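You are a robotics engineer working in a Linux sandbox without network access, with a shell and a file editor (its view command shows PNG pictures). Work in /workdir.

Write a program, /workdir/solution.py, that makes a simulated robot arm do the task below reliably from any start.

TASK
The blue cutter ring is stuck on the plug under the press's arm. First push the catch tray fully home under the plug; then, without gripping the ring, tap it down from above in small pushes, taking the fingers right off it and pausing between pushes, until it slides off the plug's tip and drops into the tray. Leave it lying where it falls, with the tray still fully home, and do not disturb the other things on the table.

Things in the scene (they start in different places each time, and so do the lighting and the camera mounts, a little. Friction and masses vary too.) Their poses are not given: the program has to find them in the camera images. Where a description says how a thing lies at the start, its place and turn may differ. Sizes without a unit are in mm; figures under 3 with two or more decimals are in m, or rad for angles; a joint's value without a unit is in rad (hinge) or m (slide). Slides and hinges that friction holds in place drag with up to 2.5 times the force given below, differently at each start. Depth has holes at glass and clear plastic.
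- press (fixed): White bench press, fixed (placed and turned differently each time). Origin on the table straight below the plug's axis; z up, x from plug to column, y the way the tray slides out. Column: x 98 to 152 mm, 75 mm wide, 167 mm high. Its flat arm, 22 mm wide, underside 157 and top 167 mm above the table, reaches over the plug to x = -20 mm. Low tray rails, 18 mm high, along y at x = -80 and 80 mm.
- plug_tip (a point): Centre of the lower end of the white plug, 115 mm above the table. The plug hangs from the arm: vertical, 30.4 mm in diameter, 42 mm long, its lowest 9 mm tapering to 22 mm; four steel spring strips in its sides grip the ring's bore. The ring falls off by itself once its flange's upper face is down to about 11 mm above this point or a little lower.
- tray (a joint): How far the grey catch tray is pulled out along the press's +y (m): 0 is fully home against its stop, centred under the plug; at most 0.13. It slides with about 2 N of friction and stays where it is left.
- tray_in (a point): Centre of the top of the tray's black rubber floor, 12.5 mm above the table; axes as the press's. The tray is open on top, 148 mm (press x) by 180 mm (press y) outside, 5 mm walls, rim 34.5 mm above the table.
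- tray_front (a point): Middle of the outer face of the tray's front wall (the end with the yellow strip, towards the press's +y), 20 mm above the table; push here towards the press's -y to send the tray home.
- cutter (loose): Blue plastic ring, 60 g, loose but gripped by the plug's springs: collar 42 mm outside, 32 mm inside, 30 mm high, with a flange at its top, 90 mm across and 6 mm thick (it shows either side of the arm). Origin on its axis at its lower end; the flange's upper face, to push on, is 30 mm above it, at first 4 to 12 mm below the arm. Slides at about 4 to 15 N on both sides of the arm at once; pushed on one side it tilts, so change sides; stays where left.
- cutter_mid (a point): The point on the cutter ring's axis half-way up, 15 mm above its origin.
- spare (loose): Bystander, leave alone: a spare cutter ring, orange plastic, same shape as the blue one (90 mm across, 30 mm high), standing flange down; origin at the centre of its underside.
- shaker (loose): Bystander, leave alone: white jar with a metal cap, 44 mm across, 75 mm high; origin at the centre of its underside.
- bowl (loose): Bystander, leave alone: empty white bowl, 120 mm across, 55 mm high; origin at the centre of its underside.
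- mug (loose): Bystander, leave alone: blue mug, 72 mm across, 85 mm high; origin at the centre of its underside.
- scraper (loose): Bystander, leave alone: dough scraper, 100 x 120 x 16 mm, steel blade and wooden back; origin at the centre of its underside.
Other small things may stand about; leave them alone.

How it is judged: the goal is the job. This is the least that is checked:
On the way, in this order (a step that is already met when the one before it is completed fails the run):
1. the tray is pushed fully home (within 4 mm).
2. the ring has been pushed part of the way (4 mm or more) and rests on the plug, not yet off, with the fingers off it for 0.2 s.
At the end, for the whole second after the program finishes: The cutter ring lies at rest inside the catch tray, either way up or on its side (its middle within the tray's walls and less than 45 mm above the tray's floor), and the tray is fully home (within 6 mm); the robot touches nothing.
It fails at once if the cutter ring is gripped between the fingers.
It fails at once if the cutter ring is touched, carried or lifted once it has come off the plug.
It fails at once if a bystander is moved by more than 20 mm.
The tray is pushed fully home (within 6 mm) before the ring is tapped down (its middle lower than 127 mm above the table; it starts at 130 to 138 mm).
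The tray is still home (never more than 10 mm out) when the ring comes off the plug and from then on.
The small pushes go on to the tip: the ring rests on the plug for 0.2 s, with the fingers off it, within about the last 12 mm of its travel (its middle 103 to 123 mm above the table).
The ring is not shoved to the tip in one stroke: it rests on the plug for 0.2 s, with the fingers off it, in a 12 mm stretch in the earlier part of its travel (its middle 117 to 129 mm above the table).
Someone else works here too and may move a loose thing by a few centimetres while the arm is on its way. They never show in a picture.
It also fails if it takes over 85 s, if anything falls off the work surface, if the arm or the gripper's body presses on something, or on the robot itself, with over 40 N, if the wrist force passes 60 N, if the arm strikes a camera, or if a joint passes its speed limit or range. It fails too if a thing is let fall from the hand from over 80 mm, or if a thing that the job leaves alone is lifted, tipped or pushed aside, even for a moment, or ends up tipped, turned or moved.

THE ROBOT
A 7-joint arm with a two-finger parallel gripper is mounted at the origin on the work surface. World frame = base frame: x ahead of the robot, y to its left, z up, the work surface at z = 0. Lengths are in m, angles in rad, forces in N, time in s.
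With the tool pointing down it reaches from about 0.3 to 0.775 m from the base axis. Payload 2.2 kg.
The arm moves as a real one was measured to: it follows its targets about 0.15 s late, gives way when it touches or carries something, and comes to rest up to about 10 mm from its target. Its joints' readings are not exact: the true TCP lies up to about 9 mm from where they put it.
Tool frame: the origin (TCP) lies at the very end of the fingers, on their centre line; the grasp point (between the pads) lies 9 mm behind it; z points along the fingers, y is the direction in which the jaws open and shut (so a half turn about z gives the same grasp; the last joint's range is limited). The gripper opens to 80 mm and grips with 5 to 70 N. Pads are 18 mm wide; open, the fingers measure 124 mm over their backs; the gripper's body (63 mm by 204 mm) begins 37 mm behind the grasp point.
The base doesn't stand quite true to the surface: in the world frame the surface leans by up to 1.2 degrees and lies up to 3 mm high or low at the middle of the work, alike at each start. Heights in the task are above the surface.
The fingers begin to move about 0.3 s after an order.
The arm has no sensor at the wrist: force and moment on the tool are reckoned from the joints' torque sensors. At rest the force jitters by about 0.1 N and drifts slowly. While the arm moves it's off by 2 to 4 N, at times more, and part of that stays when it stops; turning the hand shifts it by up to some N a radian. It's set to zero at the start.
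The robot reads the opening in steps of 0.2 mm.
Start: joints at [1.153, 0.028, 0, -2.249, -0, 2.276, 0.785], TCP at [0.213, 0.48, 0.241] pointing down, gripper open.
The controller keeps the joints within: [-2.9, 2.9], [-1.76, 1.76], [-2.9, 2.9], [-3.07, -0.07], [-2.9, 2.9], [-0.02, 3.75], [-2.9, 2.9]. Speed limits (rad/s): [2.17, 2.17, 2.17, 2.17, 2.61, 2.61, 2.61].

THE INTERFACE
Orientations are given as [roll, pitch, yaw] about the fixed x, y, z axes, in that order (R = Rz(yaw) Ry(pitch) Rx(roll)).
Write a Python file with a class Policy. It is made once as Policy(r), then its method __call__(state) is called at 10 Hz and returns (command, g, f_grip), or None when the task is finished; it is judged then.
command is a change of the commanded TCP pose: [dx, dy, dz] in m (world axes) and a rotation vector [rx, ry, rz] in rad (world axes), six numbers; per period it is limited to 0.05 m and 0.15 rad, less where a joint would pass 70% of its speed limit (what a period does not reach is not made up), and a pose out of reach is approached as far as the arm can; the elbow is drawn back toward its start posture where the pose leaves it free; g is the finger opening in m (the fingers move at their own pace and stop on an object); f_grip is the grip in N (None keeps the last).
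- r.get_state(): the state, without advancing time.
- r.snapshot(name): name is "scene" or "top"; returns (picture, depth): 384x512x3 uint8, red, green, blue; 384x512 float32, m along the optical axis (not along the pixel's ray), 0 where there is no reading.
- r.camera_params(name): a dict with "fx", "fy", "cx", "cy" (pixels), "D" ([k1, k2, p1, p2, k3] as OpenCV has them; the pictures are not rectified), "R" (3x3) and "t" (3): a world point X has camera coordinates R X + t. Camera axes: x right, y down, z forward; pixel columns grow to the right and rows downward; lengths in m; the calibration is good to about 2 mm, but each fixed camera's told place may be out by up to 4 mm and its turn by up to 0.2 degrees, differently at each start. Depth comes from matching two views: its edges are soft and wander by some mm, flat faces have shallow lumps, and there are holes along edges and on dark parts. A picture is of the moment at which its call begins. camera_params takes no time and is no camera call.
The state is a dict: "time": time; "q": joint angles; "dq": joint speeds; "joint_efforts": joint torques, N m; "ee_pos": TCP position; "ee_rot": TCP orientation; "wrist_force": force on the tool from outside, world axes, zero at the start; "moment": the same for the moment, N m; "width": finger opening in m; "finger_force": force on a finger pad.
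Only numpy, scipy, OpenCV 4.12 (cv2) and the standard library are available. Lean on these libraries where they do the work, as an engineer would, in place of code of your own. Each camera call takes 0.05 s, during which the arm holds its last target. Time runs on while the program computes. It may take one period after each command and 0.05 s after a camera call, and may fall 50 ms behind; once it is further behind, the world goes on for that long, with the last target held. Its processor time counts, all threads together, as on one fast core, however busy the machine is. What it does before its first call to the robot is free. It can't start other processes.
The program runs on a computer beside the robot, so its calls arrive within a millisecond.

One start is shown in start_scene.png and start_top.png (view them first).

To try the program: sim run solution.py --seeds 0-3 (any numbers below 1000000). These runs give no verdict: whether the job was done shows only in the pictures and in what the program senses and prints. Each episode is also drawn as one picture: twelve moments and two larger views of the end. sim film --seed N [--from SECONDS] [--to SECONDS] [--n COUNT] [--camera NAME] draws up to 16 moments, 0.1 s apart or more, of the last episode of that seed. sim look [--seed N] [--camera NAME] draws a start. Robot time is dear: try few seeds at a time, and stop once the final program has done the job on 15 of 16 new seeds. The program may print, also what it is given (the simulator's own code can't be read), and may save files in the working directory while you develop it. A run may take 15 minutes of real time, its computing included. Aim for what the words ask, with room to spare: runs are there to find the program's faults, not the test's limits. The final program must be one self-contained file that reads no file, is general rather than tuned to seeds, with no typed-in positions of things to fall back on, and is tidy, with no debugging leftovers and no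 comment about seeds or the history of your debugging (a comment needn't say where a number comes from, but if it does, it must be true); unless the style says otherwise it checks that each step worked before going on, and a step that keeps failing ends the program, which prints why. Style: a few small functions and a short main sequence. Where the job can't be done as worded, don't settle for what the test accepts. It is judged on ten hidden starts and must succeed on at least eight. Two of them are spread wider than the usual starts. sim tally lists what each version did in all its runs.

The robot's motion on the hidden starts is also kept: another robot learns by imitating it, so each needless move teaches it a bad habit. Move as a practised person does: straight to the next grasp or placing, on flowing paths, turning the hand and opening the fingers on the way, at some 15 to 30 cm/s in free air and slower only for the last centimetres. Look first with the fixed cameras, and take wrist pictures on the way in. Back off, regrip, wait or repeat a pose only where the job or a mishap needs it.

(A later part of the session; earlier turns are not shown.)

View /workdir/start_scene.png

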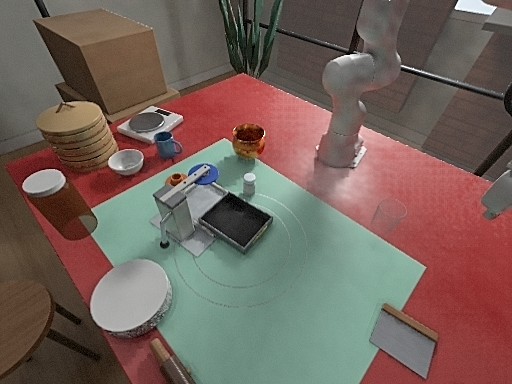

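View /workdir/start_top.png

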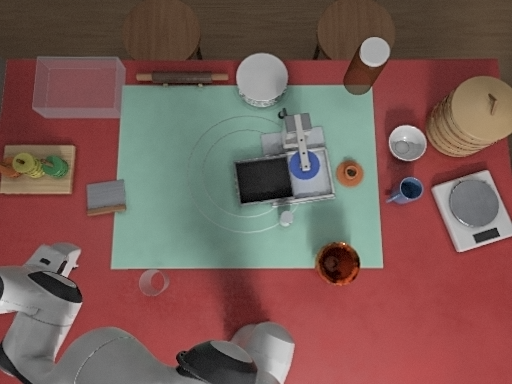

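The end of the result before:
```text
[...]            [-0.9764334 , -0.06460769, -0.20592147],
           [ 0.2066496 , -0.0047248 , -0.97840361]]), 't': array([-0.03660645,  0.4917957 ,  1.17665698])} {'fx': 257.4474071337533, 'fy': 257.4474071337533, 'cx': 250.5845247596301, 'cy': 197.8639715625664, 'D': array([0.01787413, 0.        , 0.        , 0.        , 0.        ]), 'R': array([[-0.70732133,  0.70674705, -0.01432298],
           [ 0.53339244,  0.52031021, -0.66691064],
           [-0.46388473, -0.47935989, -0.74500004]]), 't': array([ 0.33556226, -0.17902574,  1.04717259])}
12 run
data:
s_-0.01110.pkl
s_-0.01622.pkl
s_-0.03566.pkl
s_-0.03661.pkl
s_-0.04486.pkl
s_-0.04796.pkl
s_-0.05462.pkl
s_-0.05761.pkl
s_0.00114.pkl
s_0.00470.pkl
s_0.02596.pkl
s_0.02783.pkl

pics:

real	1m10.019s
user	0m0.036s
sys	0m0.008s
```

```bash
cd /workdir; i=0; for k in -0.01622 0.00470 0.02596 -0.01110 -0.05462 0.02783 -0.03566 -0.05761 -0.04796 0.00114 -0.04486 -0.03661; do mv data/s_$k.pkl data/d$i.pkl; i=$((i+1)); done
cat > v.py <<'E'
import pickle,cv2,numpy as np
for n in ('top','scene'):
    ims=[pickle.load(open(f'data/d{i}.pkl','rb'))[n][0][0][:,:,::-1] for i in range(12)]
    cv2.imwrite(f'm_{n}.png',np.vstack([np.hstack(ims[r*4:r*4+4]) for r in range(3)]))
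E
python3 v.py
```

View /workdir/m_top.png

View /workdir/m_scene.png

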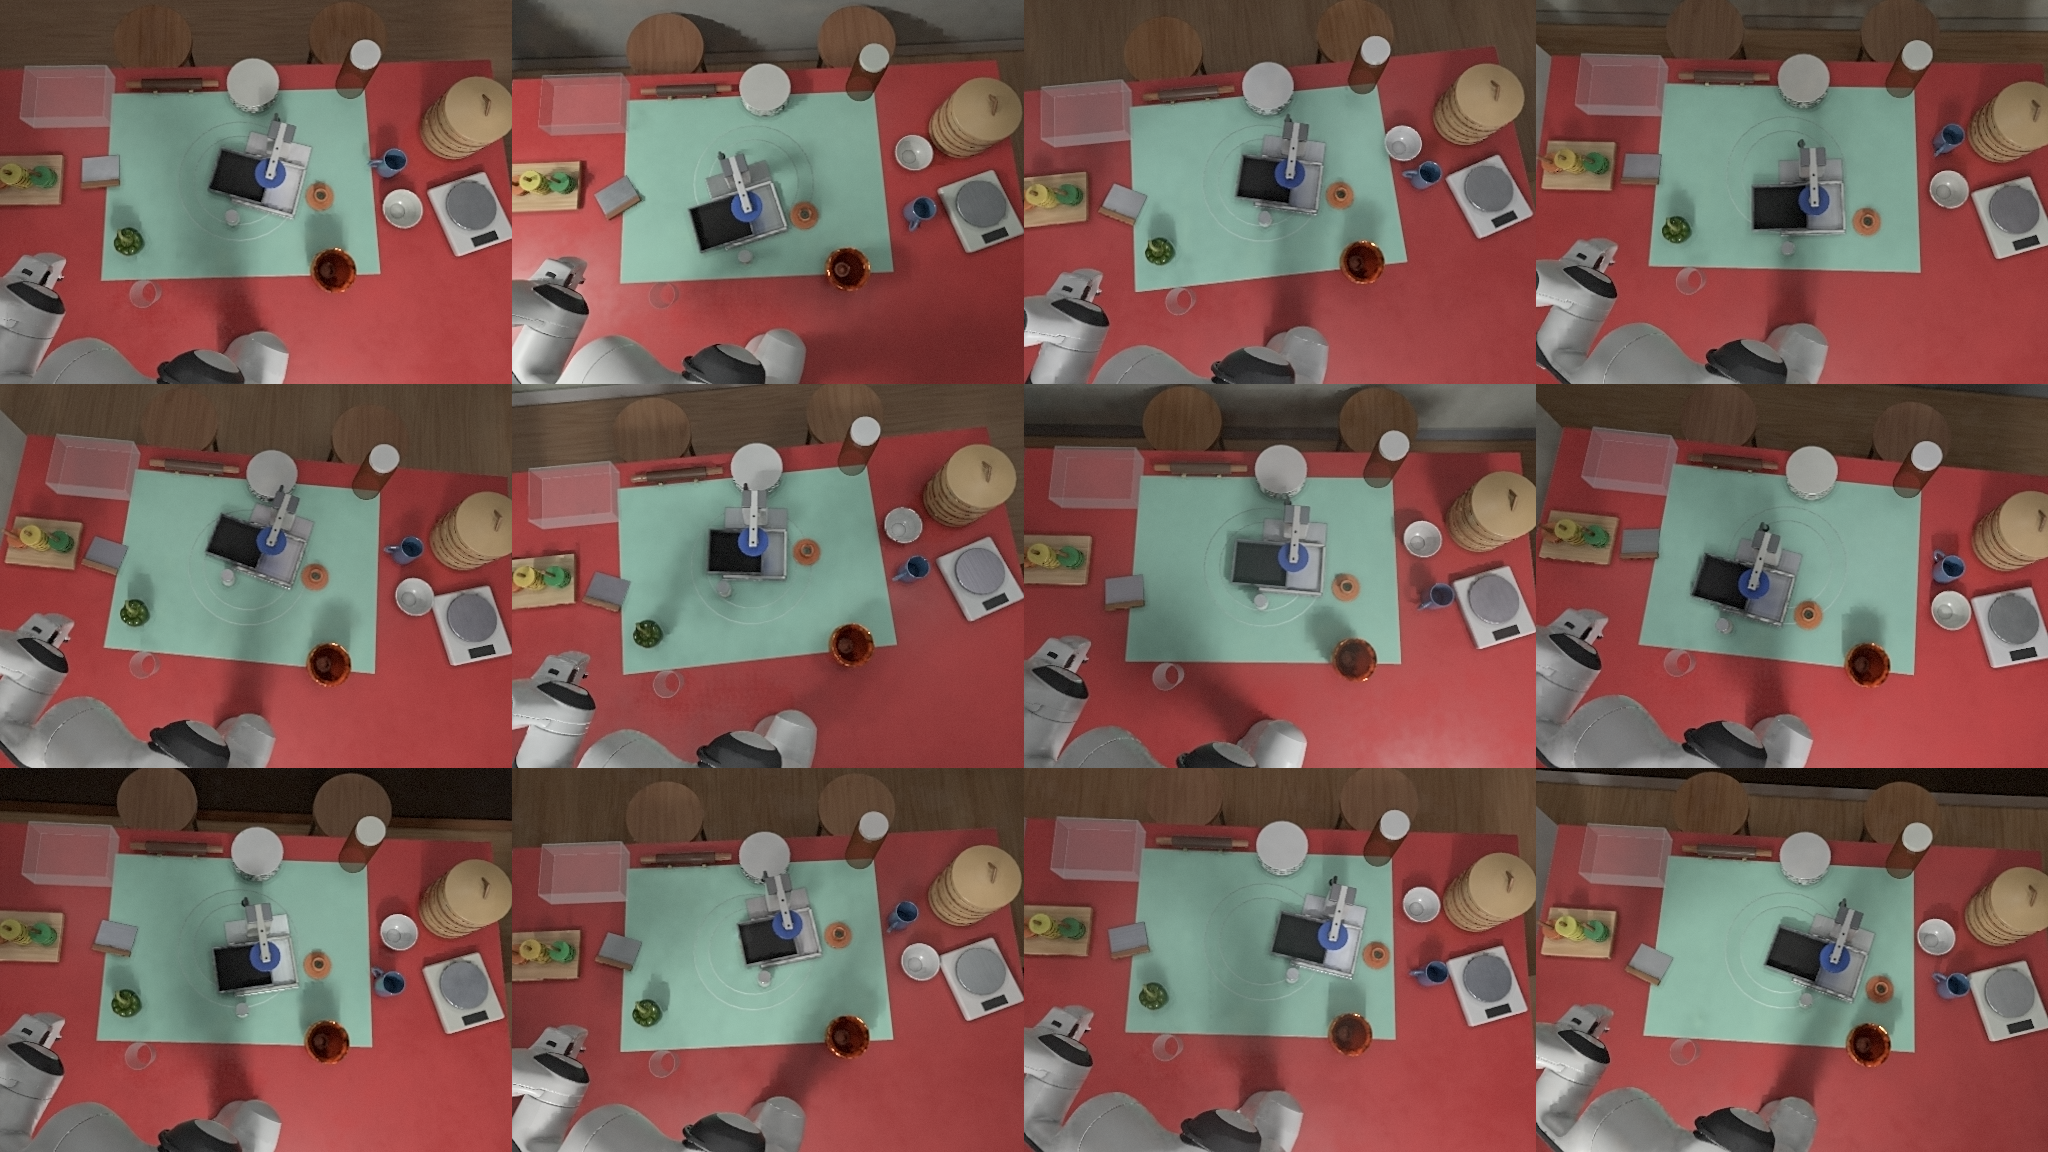

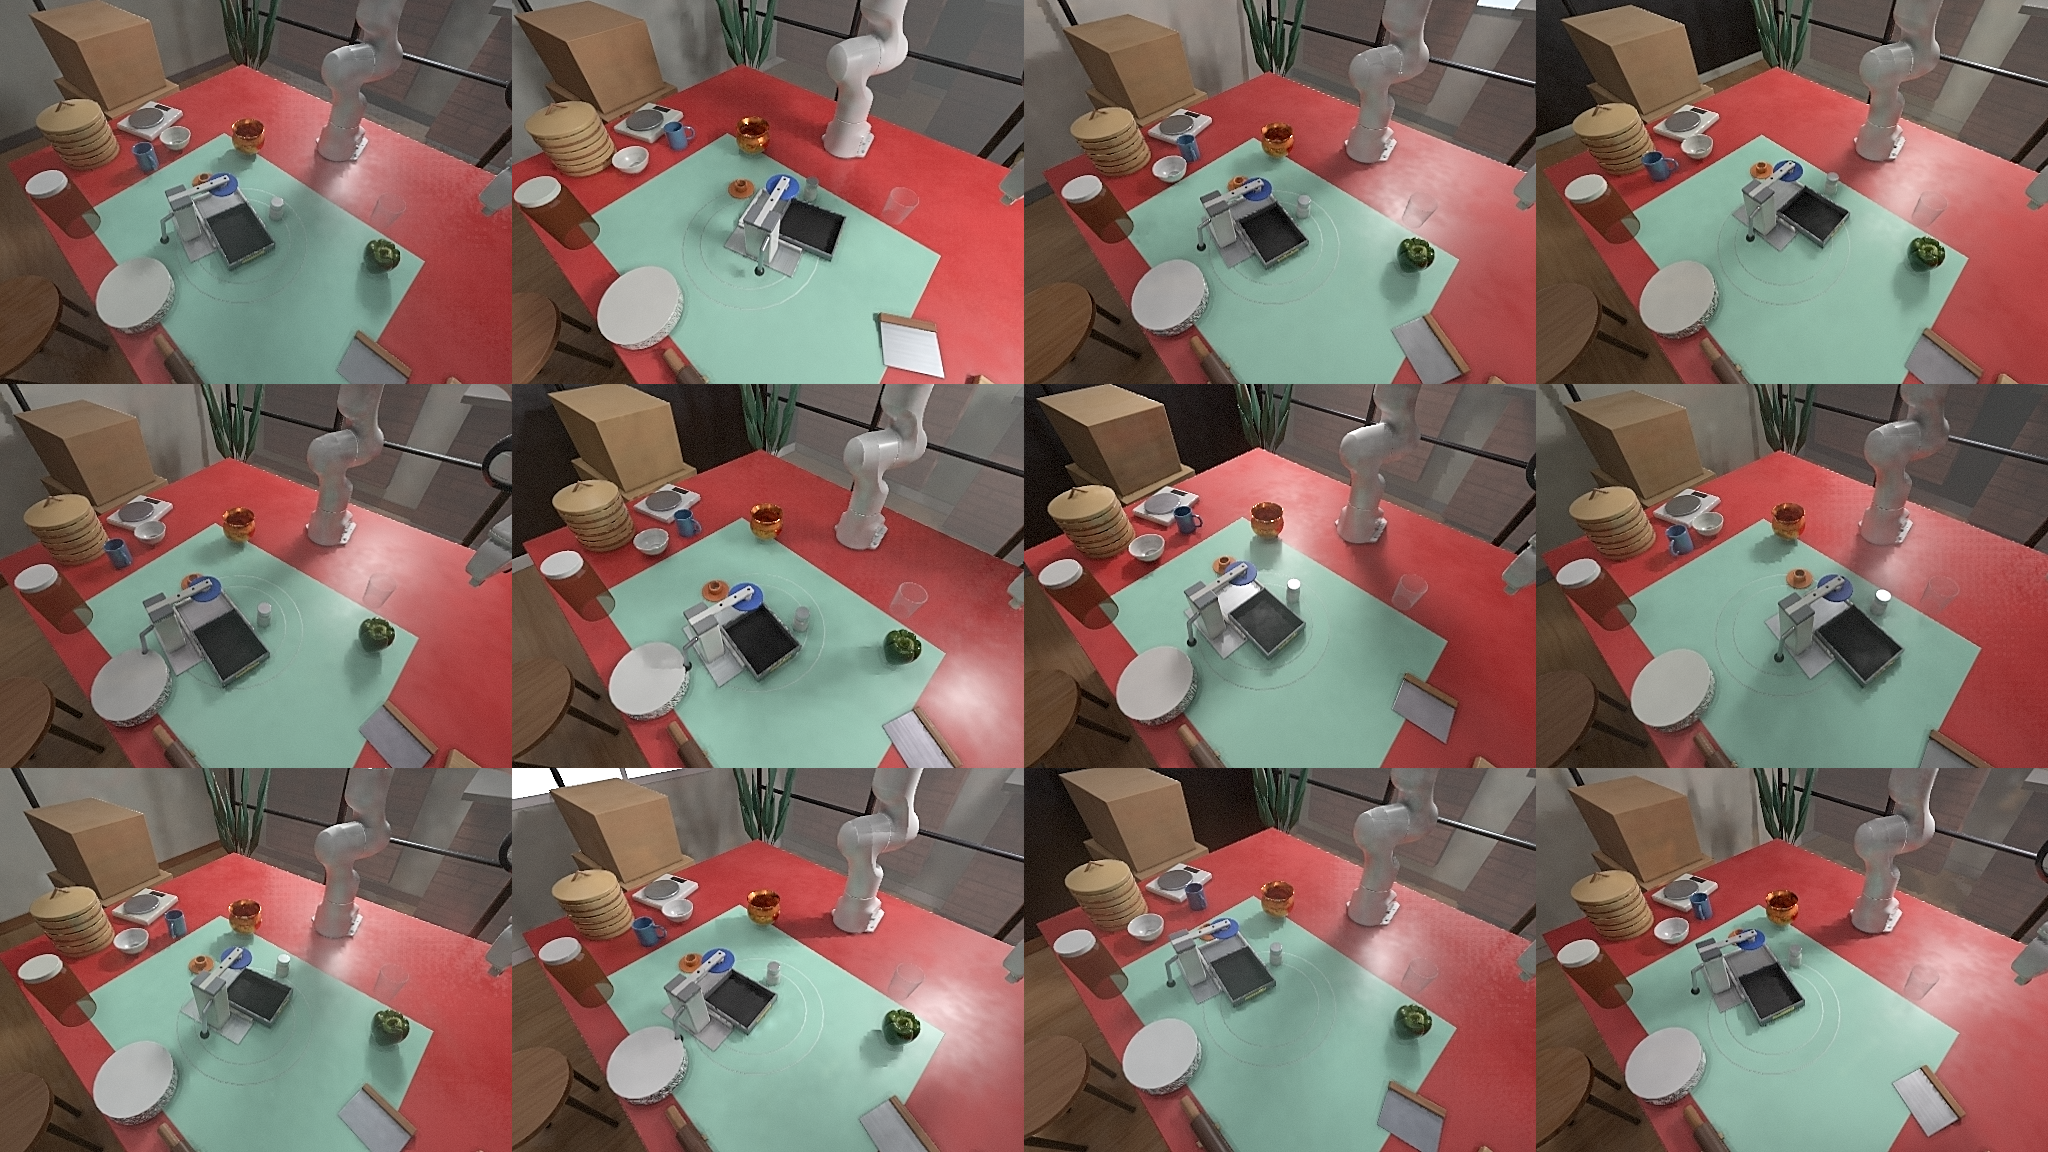

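```bash
cd /workdir; cat > lib.py <<'E'
import pickle,cv2,numpy as np
def load(i): return pickle.load(open(f'data/d{i}.pkl','rb'))
def cloud(dep,p):
    K=np.array([[p['fx'],0,p['cx']],[0,p['fy'],p['cy']],[0,0,1]])
    u,v=np.meshgrid(np.arange(512.),np.arange(384.))
    n=cv2.undistortPoints(np.stack([u,v],-1).reshape(-1,1,2),K,p['D']).reshape(384,512,2)
    c=np.dstack([n,np.ones((384,512))])*dep[...,None]
    return (c-p['t'])@p['R']
E
cat > v.py <<'E'
from lib import *
rows=[]
for i in (0,1,6):
    d=load(i); row=[]
    for n in ('top','scene'):
        im,dep=d[n][0]; P=cloud(dep,d[n+'_p'])
        hsv=cv2.cvtColor(im,cv2.COLOR_RGB2HSV)
        m=(hsv[...,0]>105)&(hsv[...,0]<125)&(hsv[...,1]>120)&(P[...,2]>.12)&(P[...,2]<.18)&(dep>0)
        v,u=np.nonzero(m); v=int(np.median(v));u=int(np.median(u))
        print(i,n,np.median(P[m],0),m.sum(), -d[n+'_p']['R'].T@d[n+'_p']['t'])
        if n=='scene': v+=30
        s=np.s_[v-62:v+63,u-70:u+55] if n=='top' else np.s_[v-62:v+63,u-62:u+63]
        h=cv2.applyColorMap(np.clip(P[...,2]/.19*255+10,0,255).astype(np.uint8),cv2.COLORMAP_TURBO); h[dep==0]=0
        row+=[cv2.resize(x[s],None,fx=4,fy=4,interpolation=cv2.INTER_NEAREST) for x in (im[...,::-1],h)]
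    rows.append(np.hstack(row))
cv2.imwrite('z.png',np.vstack(rows))
E
python3 v.py
```

View /workdir/z.png

```text
0 top [ 0.52218781 -0.05972355  0.15221338] 327 [ 0.24750832 -0.00216992  1.22088167]
0 scene [ 0.52445549 -0.04898914  0.15379168] 135 [0.82343976 0.34233507 0.67931681]
1 top [0.43131546 0.04100999 0.15089315] 401 [0.23236358 0.00806921 1.24326607]
1 scene [0.44222478 0.05238299 0.14731359] 366 [0.82554868 0.31965853 0.64328593]
6 top [ 0.52607593 -0.04368331  0.15133124] 12 [ 0.26936653 -0.00607148  1.2360404 ]
6 scene [ 0.57614298 -0.05414555  0.13651387] 3 [0.82466691 0.33471921 0.67228955]
```

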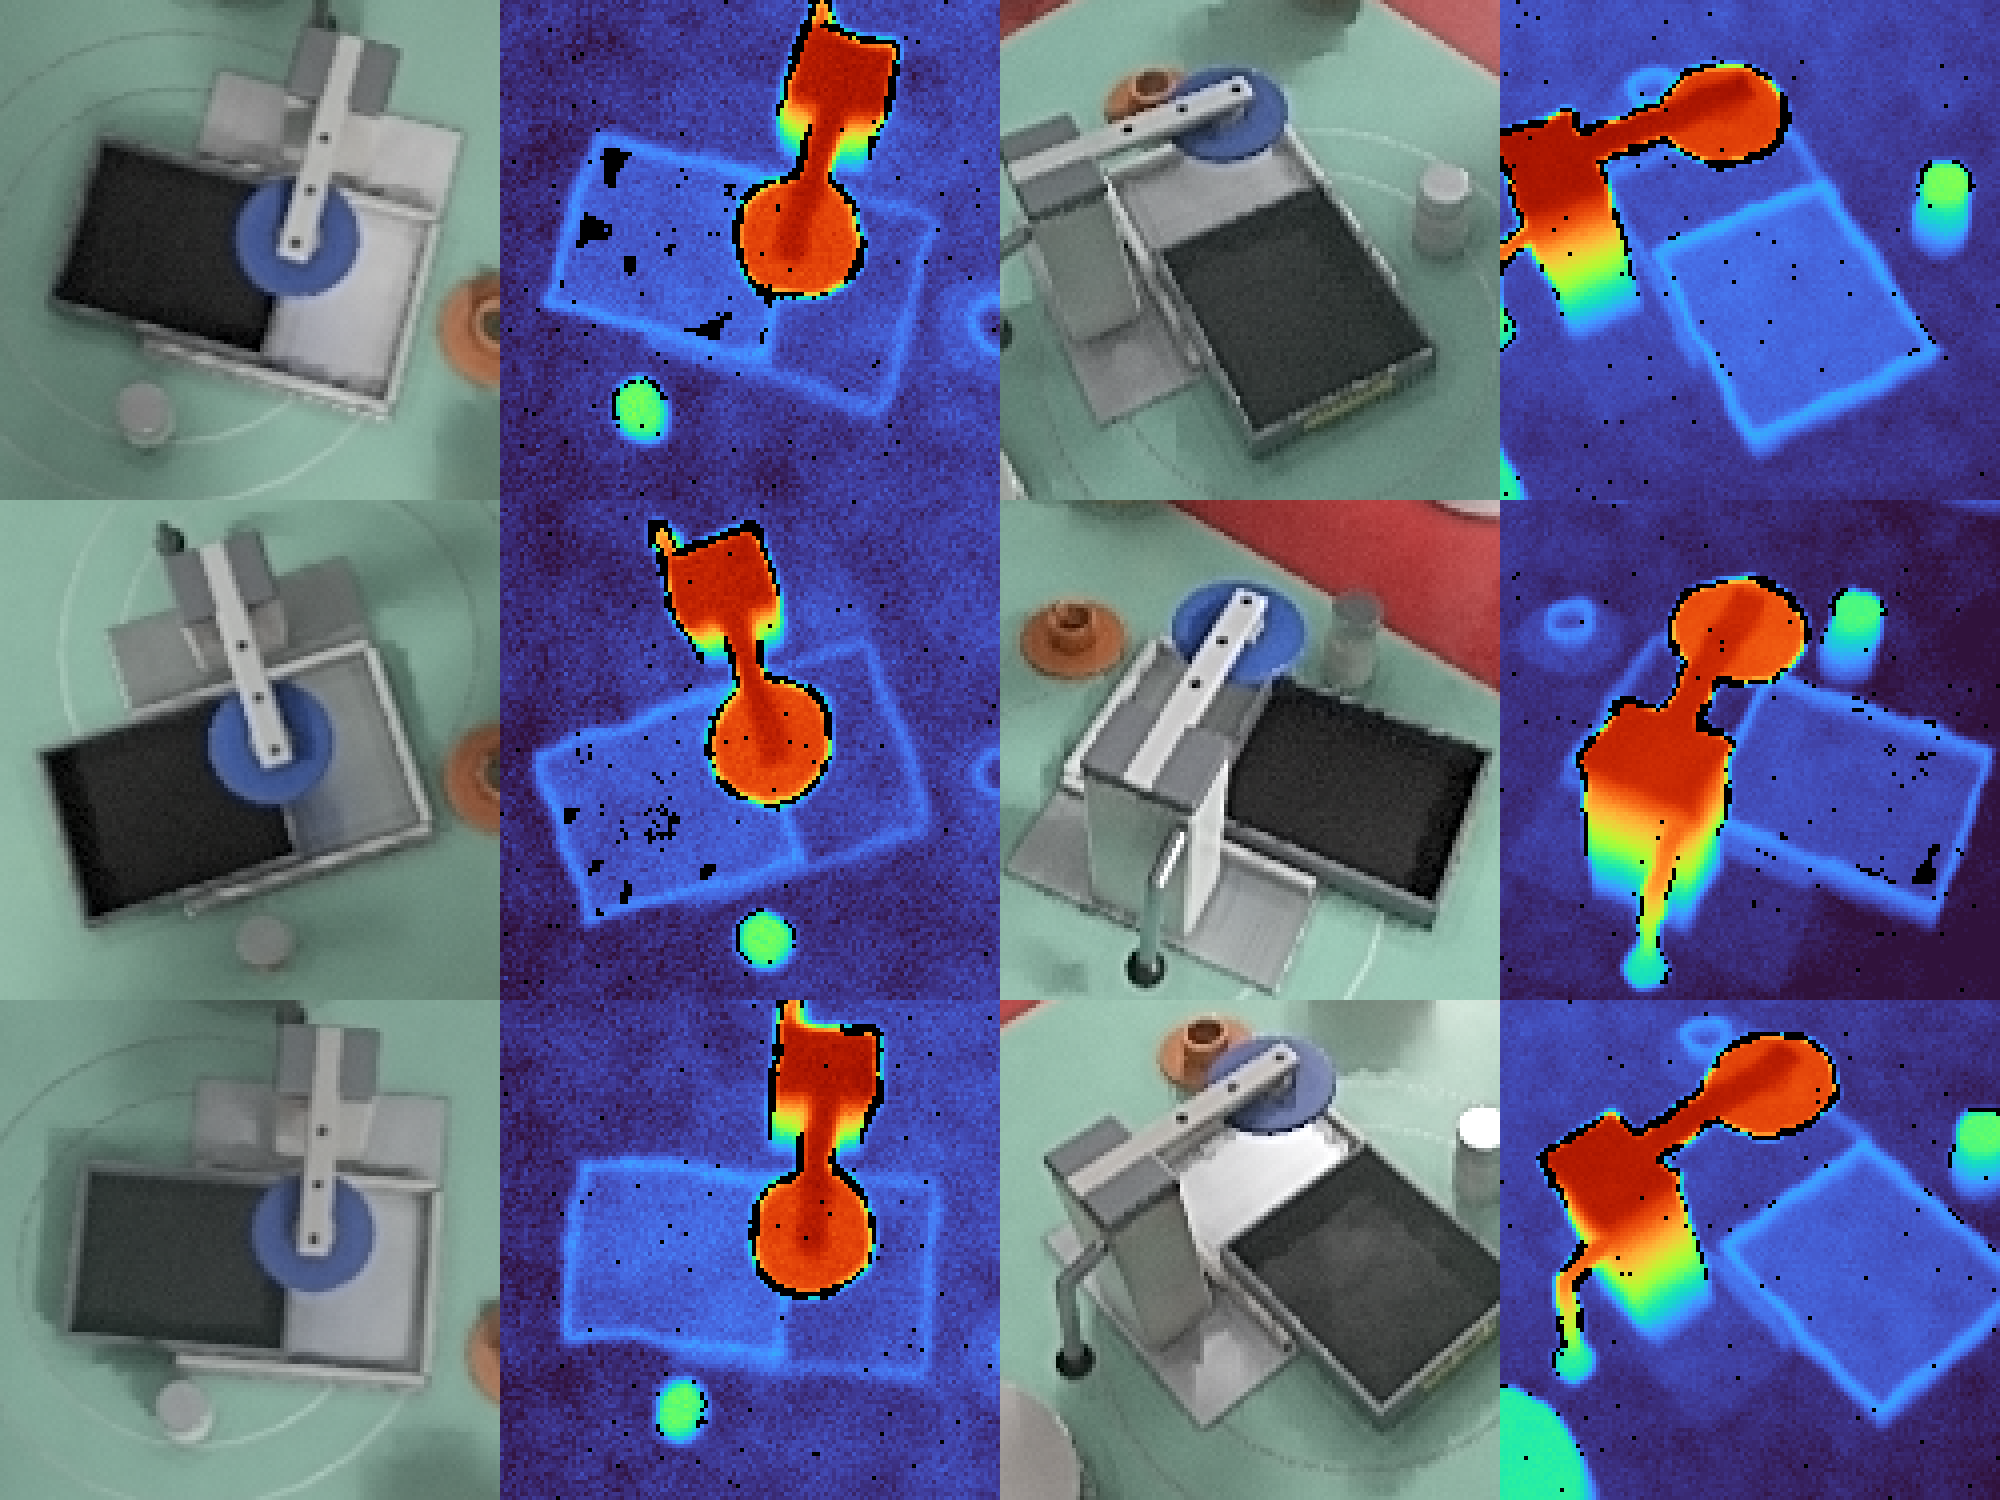

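```bash
cd /workdir; cat > per.py <<'E'
import cv2, numpy as np
from scipy.optimize import least_squares
from scipy import ndimage
RING_R=.045
class View:
    def __init__(s,p):
        K=np.array([[p['fx'],0,p['cx']],[0,p['fy'],p['cy']],[0,0,1]])
        u,v=np.meshgrid(np.arange(512.),np.arange(384.))
        n=cv2.undistortPoints(np.stack([u,v],-1).reshape(-1,1,2),K,p['D']).reshape(384,512,2)
        s.rays=(np.dstack([n,np.ones((384,512))])@p['R']).astype(np.float32)
        s.eye=-p['R'].T@p['t']; s.K=K; s.p=p
    def pts(s,dep):
        P=s.eye+s.rays*dep[...,None]; P[dep==0]=np.nan; return P
def plane(P,c,rad=.35):
    Q=P[::3,::3].reshape(-1,3)
    Q=Q[(np.hypot(Q[:,0]-c[0],Q[:,1]-c[1])<rad)&(abs(Q[:,2])<.03)]
    A=np.c_[Q[:,:2]-c[:2],np.ones(len(Q))]
    return least_squares(lambda k:A@k-Q[:,2],np.zeros(3),jac=lambda k:A,loss='cauchy',f_scale=.002).x
def blue(im):
    f=im.astype(np.float32)
    return (f[...,2]-np.maximum(f[...,0],f[...,1]))/(f[...,2]+10)
E
cat > v.py <<'E'
from lib import *; from per import *
np.set_printoptions(precision=1,suppress=True)
for i in range(12):
    d=load(i)
    for n in ('top','scene'):
        V=View(d[n+'_p']); im,dep=d[n][0]; P=V.pts(dep)
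        b=blue(im)
        m=(b>.15)&(P[...,2]>.12)&(P[...,2]<.18)
        c=np.median(P[m],0); k=plane(P,np.array([.5,0]))
        H=P[...,2]-(P[...,0]-.5)*k[0]-P[...,1]*k[1]-k[2]
        r=np.hypot(P[...,0]-c[0],P[...,1]-c[1])
        col=(r>.11)&(r<.14)&(H>.155)
        print(i,n,c*1e3,m.sum(),k*1e3,'ring',np.median(H[m])*1e3,'col',np.median(H[col])*1e3,'blue',np.percentile(b[m],[10,50,90])*100,np.median(im[m],0), np.nanstd((V.pts(d[n][1][1])-P)[col][:,2])*1e3)
E
python3 v.py
```

```text
0 top [525.5 -64.5 151.6] 496 [  5.9 -19.5   1.6] ring 148.42663075374162 col 165.7096801874282 blue [26.2 34.2 36.7] [ 69.  87. 138.] 3.9063890032550375
0 scene [527.2 -58.7 153.8] 342 [  0.2 -19.2   3.1] ring 149.62986256890142 col 166.06343916944473 blue [19.4 30.1 33.9] [ 71.  89. 128.] 1.3912290036470298
1 top [431.5  43.6 150.9] 476 [  3.8 -15.2   1.9] ring 149.89610867288658 col 165.1071861419493 blue [28.8 36.2 39.1] [ 62.  85. 137.] 4.399140558158527
1 scene [441.7  50.7 147.3] 411 [  4.  -18.4  -2.3] ring 150.59574342817393 col 166.39332147670663 blue [26.8 38.6 42.5] [ 66.  96. 153.] 1.2984882450282247
2 top [527.3 -53.1 150. ] 443 [  9.8 -19.7   4.1] ring 144.37803445320117 col 165.61748997025637 blue [29.1 38.1 40.4] [ 48.  61. 104.] 3.200596020808051
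2 scene [533.1 -42.6 144.8] 333 [  3.3 -17.7  -2.1] ring 146.04752306718558 col 166.12005293040423 blue [21.2 37.2 42.3] [ 49.  64. 103.] 1.4207556533228969
3 top [434.5 -60.7 149. ] 484 [  4.2 -21.2  -0.1] ring 148.1075056461647 col 166.7338171537698 blue [26.7 33.3 36.1] [50. 63. 99.] 3.683427691865457
3 scene [439.4 -45.9 148.7] 250 [  4.4 -22.4   0. ] ring 147.90115812549962 col 166.6389114384544 blue [22.5 33.2 38. ] [ 50.   66.5 103.5] 1.3448473583733485
4 top [585.1 -42.3 147.7] 435 [  7.3 -19.7  -3.9] ring 150.16539858350978 col 165.56341538154842 blue [27.  35.1 37.5] [ 50.  66. 107.] 3.3909849253096764
4 scene [590.7 -30.3 152.7] 397 [  2.3 -20.3  -0.1] ring 152.05411329847186 col 166.81085276217732 blue [22.6 29.4 32.8] [ 59.  74. 110.] 1.3624693878061973
5 top [570.2  12.  146. ] 452 [  6.8 -18.5  -1.8] ring 147.5002368427183 col 166.12087841065338 blue [29.5 37.9 40.3] [ 59.5  80.  137. ] 3.1944434874046803
5 scene [579.8  21.4 148.7] 487 [  2.4 -21.8   0.5] ring 148.4326537007249 col 167.29009592868238 blue [24.3 37.8 41. ] [ 69.  93. 153.] 1.5242223725858135
6 top [532.5 -61.  152. ] 478 [  7.6 -22.4   2. ] ring 148.42287433858996 col 165.96425152489732 blue [23.6 29.7 32. ] [ 74.  90. 131.] 2.909113737478185
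6 scene [544.3 -49.1 151. ] 318 [  4.8 -21.1  -0.4] ring 150.1225949547139 col 166.77205531002406 blue [17.4 22.7 25.6] [110.  116.5 152. ] 1.4506824693292484
7 top [437.3 103.5 139.4] 449 [  7.6 -17.6  -2.8] ring 144.4672635020396 col 167.31782211565275 blue [31.6 40.  42.2] [41. 56. 98.] 3.4756211192951025
7 scene [445.9 120.4 144.3] 403 [  1.6 -19.8   2.7] ring 143.93897620190788 col 166.09262431460294 blue [19.4 25.4 28.2] [ 71.  80. 110.] 1.3745992982577158
8 top [487.5 -50.5 149.1] 458 [  5.7 -19.2  -0. ] ring 148.15491162065615 col 165.79457481201564 blue [28.5 34.1 36.7] [ 62.   78.  124.5] 3.1209917290485314
8 scene [493.5 -38.3 148.5] 273 [  5.5 -23.5  -0.7] ring 148.28169212584476 col 166.5389896746982 blue [22.1 28.  31.2] [ 83. 101. 143.] 1.4356582744376114
9 top [588.4 -79.6 153.4] 462 [  8.5 -20.1   1.4] ring 149.72624551895439 col 165.81019427782508 blue [25.4 35.  37.4] [ 59.  76. 122.] 3.2915522141534415
9 scene [582.6 -68.8 152.4] 368 [  6.  -18.8  -0.6] ring 151.314559996884 col 167.04377989264424 blue [24.4 36.7 40. ] [ 67.  87. 141.] 2.404066575001105
10 top [ 532.2 -177.1  149.5] 446 [  6.9 -20.1  -2.5] ring 148.22576904125552 col 165.0785062962068 blue [26.5 32.5 34.8] [ 76.  95. 146.] 2.9585697473166115
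10 scene [ 539.2 -167.1  153.4] 286 [  6.7 -22.3   0.1] ring 149.38503379218017 col 165.3853731216885 blue [20.8 31.1 35. ] [ 84.  100.  147.5] 1.4925756942289938
11 top [ 486.2 -122.9  146.5] 486 [  3.1 -22.5   0.2] ring 143.58130338545965 col 163.6105269147864 blue [29.  36.7 39.4] [ 51.   66.5 111. ] 3.2054417777994955
11 scene [ 499.3 -116.2  147.6] 257 [  2.  -22.    0.9] ring 144.2020153978759 col 165.34468568447534 blue [26.1 39.7 44.3] [ 52.  72. 122.] 1.7235535312309889
```

```bash
cd /workdir; cat >> per.py <<'E'
def locate(V,im,dep):
    P=V.pts(dep); b=blue(im)
    m=((b>.14)&(P[...,2]>.115)&(P[...,2]<.185)).astype(np.uint8)
    n,lab,st,_=cv2.connectedComponentsWithStats(cv2.dilate(m,np.ones((9,9),np.uint8)))
    m=(lab==1+np.argmax(st[1:,4]))&(m>0)
    c=np.median(P[m],0); k=plane(P,c)
    up=np.array([-k[0],-k[1],1]);up/=np.linalg.norm(up); o=np.array([c[0],c[1],k[2]])
    H=(P-o)@up
    fl=np.median(H[m])
    t=((fl-.003)-(V.eye-o)@up)/(V.rays@up)
    Q=V.eye+V.rays*t[...,None]
    near=np.hypot(Q[...,0]-c[0],Q[...,1]-c[1])<.07
    mm=((b>.5*np.median(b[m]))&near).astype(np.uint8)
    mm=cv2.morphologyEx(mm,cv2.MORPH_OPEN,np.ones((2,2),np.uint8)) if 0 else mm
    v,u=np.nonzero(mm); hull=cv2.convexHull(Q[v,u,:2].astype(np.float32))[:,0]
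    f=least_squares(lambda x:np.linalg.norm(hull-x[:2],axis=1)-x[2],[c[0],c[1],.045],loss='cauchy',f_scale=.001)
    cc=f.x[:2]; cz=o[2]+k[0]*(cc[0]-o[0])+k[1]*(cc[1]-o[1])+fl-.003
    org=np.r_[cc,cz]-up*(fl-.003)
    D=P-org; D=D-(D@up)[...,None]*up; r=np.linalg.norm(D,axis=-1)
    col=(H>.159)&(H<.176)&(r>.055)&(r<.145)
    x=D[col].mean(0); x/=np.linalg.norm(x)
    R=np.c_[x,np.cross(up,x),up]
    L=(P-org)@R
    s=(abs(L[...,0])<.055)&(L[...,1]>.06)&(L[...,1]<.25)&(L[...,2]>.018)&(L[...,2]<.045)
    y=L[s][:,1]
    return org,R,fl,f.x[2],y,L,len(hull),np.std(f.fun)
E
cat > v.py <<'E'
from lib import *; from per import *
np.set_printoptions(precision=1,suppress=True)
rows=[]
for i in range(12):
    d=load(i); row=[]
    for n in ('top','scene'):
        V=View(d[n+'_p']); im,dep=d[n][0]
        org,R,fl,r,y,L,nh,sd=locate(V,im,dep)
        print(i,n,org*1e3,'yaw %.1f fl %.1f r %.1f'%(np.degrees(np.arctan2(R[1,0],R[0,0])),fl*1e3,r*1e3),np.percentile(y,[50,75,90,98])*1e3,len(y),nh,'%.1f'%(sd*1e3))
        X,Y=np.meshgrid(np.arange(.17,-.15,-.001),np.arange(.26,-.12,-.001),indexing='ij')
        W=org+np.dstack([X,Y,0*X+.0345])@R.T
        uv=cv2.projectPoints(W.reshape(-1,3),cv2.Rodrigues(V.p['R'])[0],V.p['t'],V.K,V.p['D'])[0].reshape(*X.shape,2).astype(np.float32)
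        o=cv2.remap(im[...,::-1],uv,None,cv2.INTER_LINEAR)
        for xx in (-74,74): cv2.line(o,(0,170-xx),(380,170-xx),(0,0,255))
        yy=260-int(np.percentile(y,90)*1e3); cv2.line(o,(yy,0),(yy,320),(0,255,255))
        row.append(o)
    rows.append(np.hstack(row))
cv2.imwrite('z.png',np.vstack([np.hstack(rows[k:k+3]) for k in range(0,12,3)]))
E
python3 v.py
```

View /workdir/z.png

```text
0 top [533.6 -69.4   3. ] yaw -19.1 fl 148.5 r 46.3 [177.8 180.5 182.5 184.3] 93 39 2.0
0 scene [526.1 -74.8   4.3] yaw -14.2 fl 149.8 r 44.4 [179.6 182.3 183.9 185.3] 187 30 1.2
1 top [436.3  48.1   0.8] yaw 14.0 fl 149.9 r 47.7 [174.5 177.6 180.3 183.8] 107 37 1.1
1 scene [443.1  40.7  -3.3] yaw 15.7 fl 150.6 r 45.6 [177.9 180.1 181.3 182.3] 85 36 1.7
2 top [535.7 -58.6   5.5] yaw -15.6 fl 144.4 r 47.4 [159.4 161.8 163.5 165.1] 94 31 1.8
2 scene [529.6 -59.4  -1. ] yaw -12.9 fl 146.0 r 42.8 [162.5 164.3 165.2 166.3] 189 26 0.9
3 top [440.1 -63.1   0.8] yaw 1.5 fl 148.2 r 47.3 [183.9 187.3 190.7 190.9] 88 43 1.6
3 scene [439.9 -64.8   1. ] yaw 4.5 fl 148.0 r 42.7 [190.5 192.3 193.  193.6] 109 25 0.8
4 top [591.8 -46.   -2.9] yaw -15.7 fl 150.7 r 47.3 [196.2 198.6 201.  203.2] 92 28 1.6
4 scene [592.4 -46.2   0.8] yaw -12.9 fl 152.2 r 43.6 [200.  201.4 202.2 202.7] 208 32 1.0
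5 top [577.3   8.4  -1.6] yaw -9.5 fl 147.7 r 47.7 [147.1 149.5 151.8 153.2] 85 37 1.5
5 scene [581.2   5.3   0.6] yaw -5.2 fl 148.4 r 43.9 [151.2 152.5 153.4 154.3] 183 28 3.4
6 top [541.4 -67.    3.6] yaw -5.4 fl 148.4 r 46.2 [184.2 188.1 190.7 193.4] 136 33 1.8
6 scene [545.  -67.7   1.1] yaw -2.4 fl 150.1 r 43.1 [187.5 189.4 190.3 191.4] 165 35 1.1
7 top [442.6 103.6  -5.4] yaw -12.3 fl 144.8 r 47.9 [190.2 193.1 196.5 199.7] 135 36 1.4
7 scene [443.3 102.3   0.5] yaw -7.8 fl 144.0 r 43.4 [195.8 197.8 199.4 200.4] 157 33 0.7
8 top [490.7 -56.2   0.8] yaw 8.9 fl 148.2 r 46.6 [148.8 151.3 153.2 154.8] 99 46 1.8
8 scene [495.2 -59.3   0.6] yaw 11.7 fl 148.3 r 43.1 [153.7 155.7 156.3 157. ] 110 30 1.4
9 top [589.5 -84.4   3.2] yaw 8.6 fl 150.2 r 46.6 [144.1 146.7 148.7 150.1] 86 26 1.3
9 scene [584.9 -85.8   1.2] yaw 12.1 fl 151.5 r 43.7 [148.8 151.4 152.4 154. ] 138 37 1.6
10 top [ 538.7 -184.3    0.6] yaw -14.1 fl 148.9 r 46.9 [168.3 171.2 173.4 175.8] 81 32 0.9
10 scene [ 540.9 -182.     3.7] yaw -10.8 fl 150.1 r 44.7 [170.9 172.6 173.7 175.3] 170 29 2.3
11 top [ 493.1 -130.8    2.6] yaw -17.4 fl 144.0 r 46.8 [201.9 204.1 206.4 208.4] 95 37 1.3
11 scene [ 494.4 -133.1    3.5] yaw -13.8 fl 144.5 r 43.2 [202.9 205.  206.  206.8] 180 22 0.8
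```

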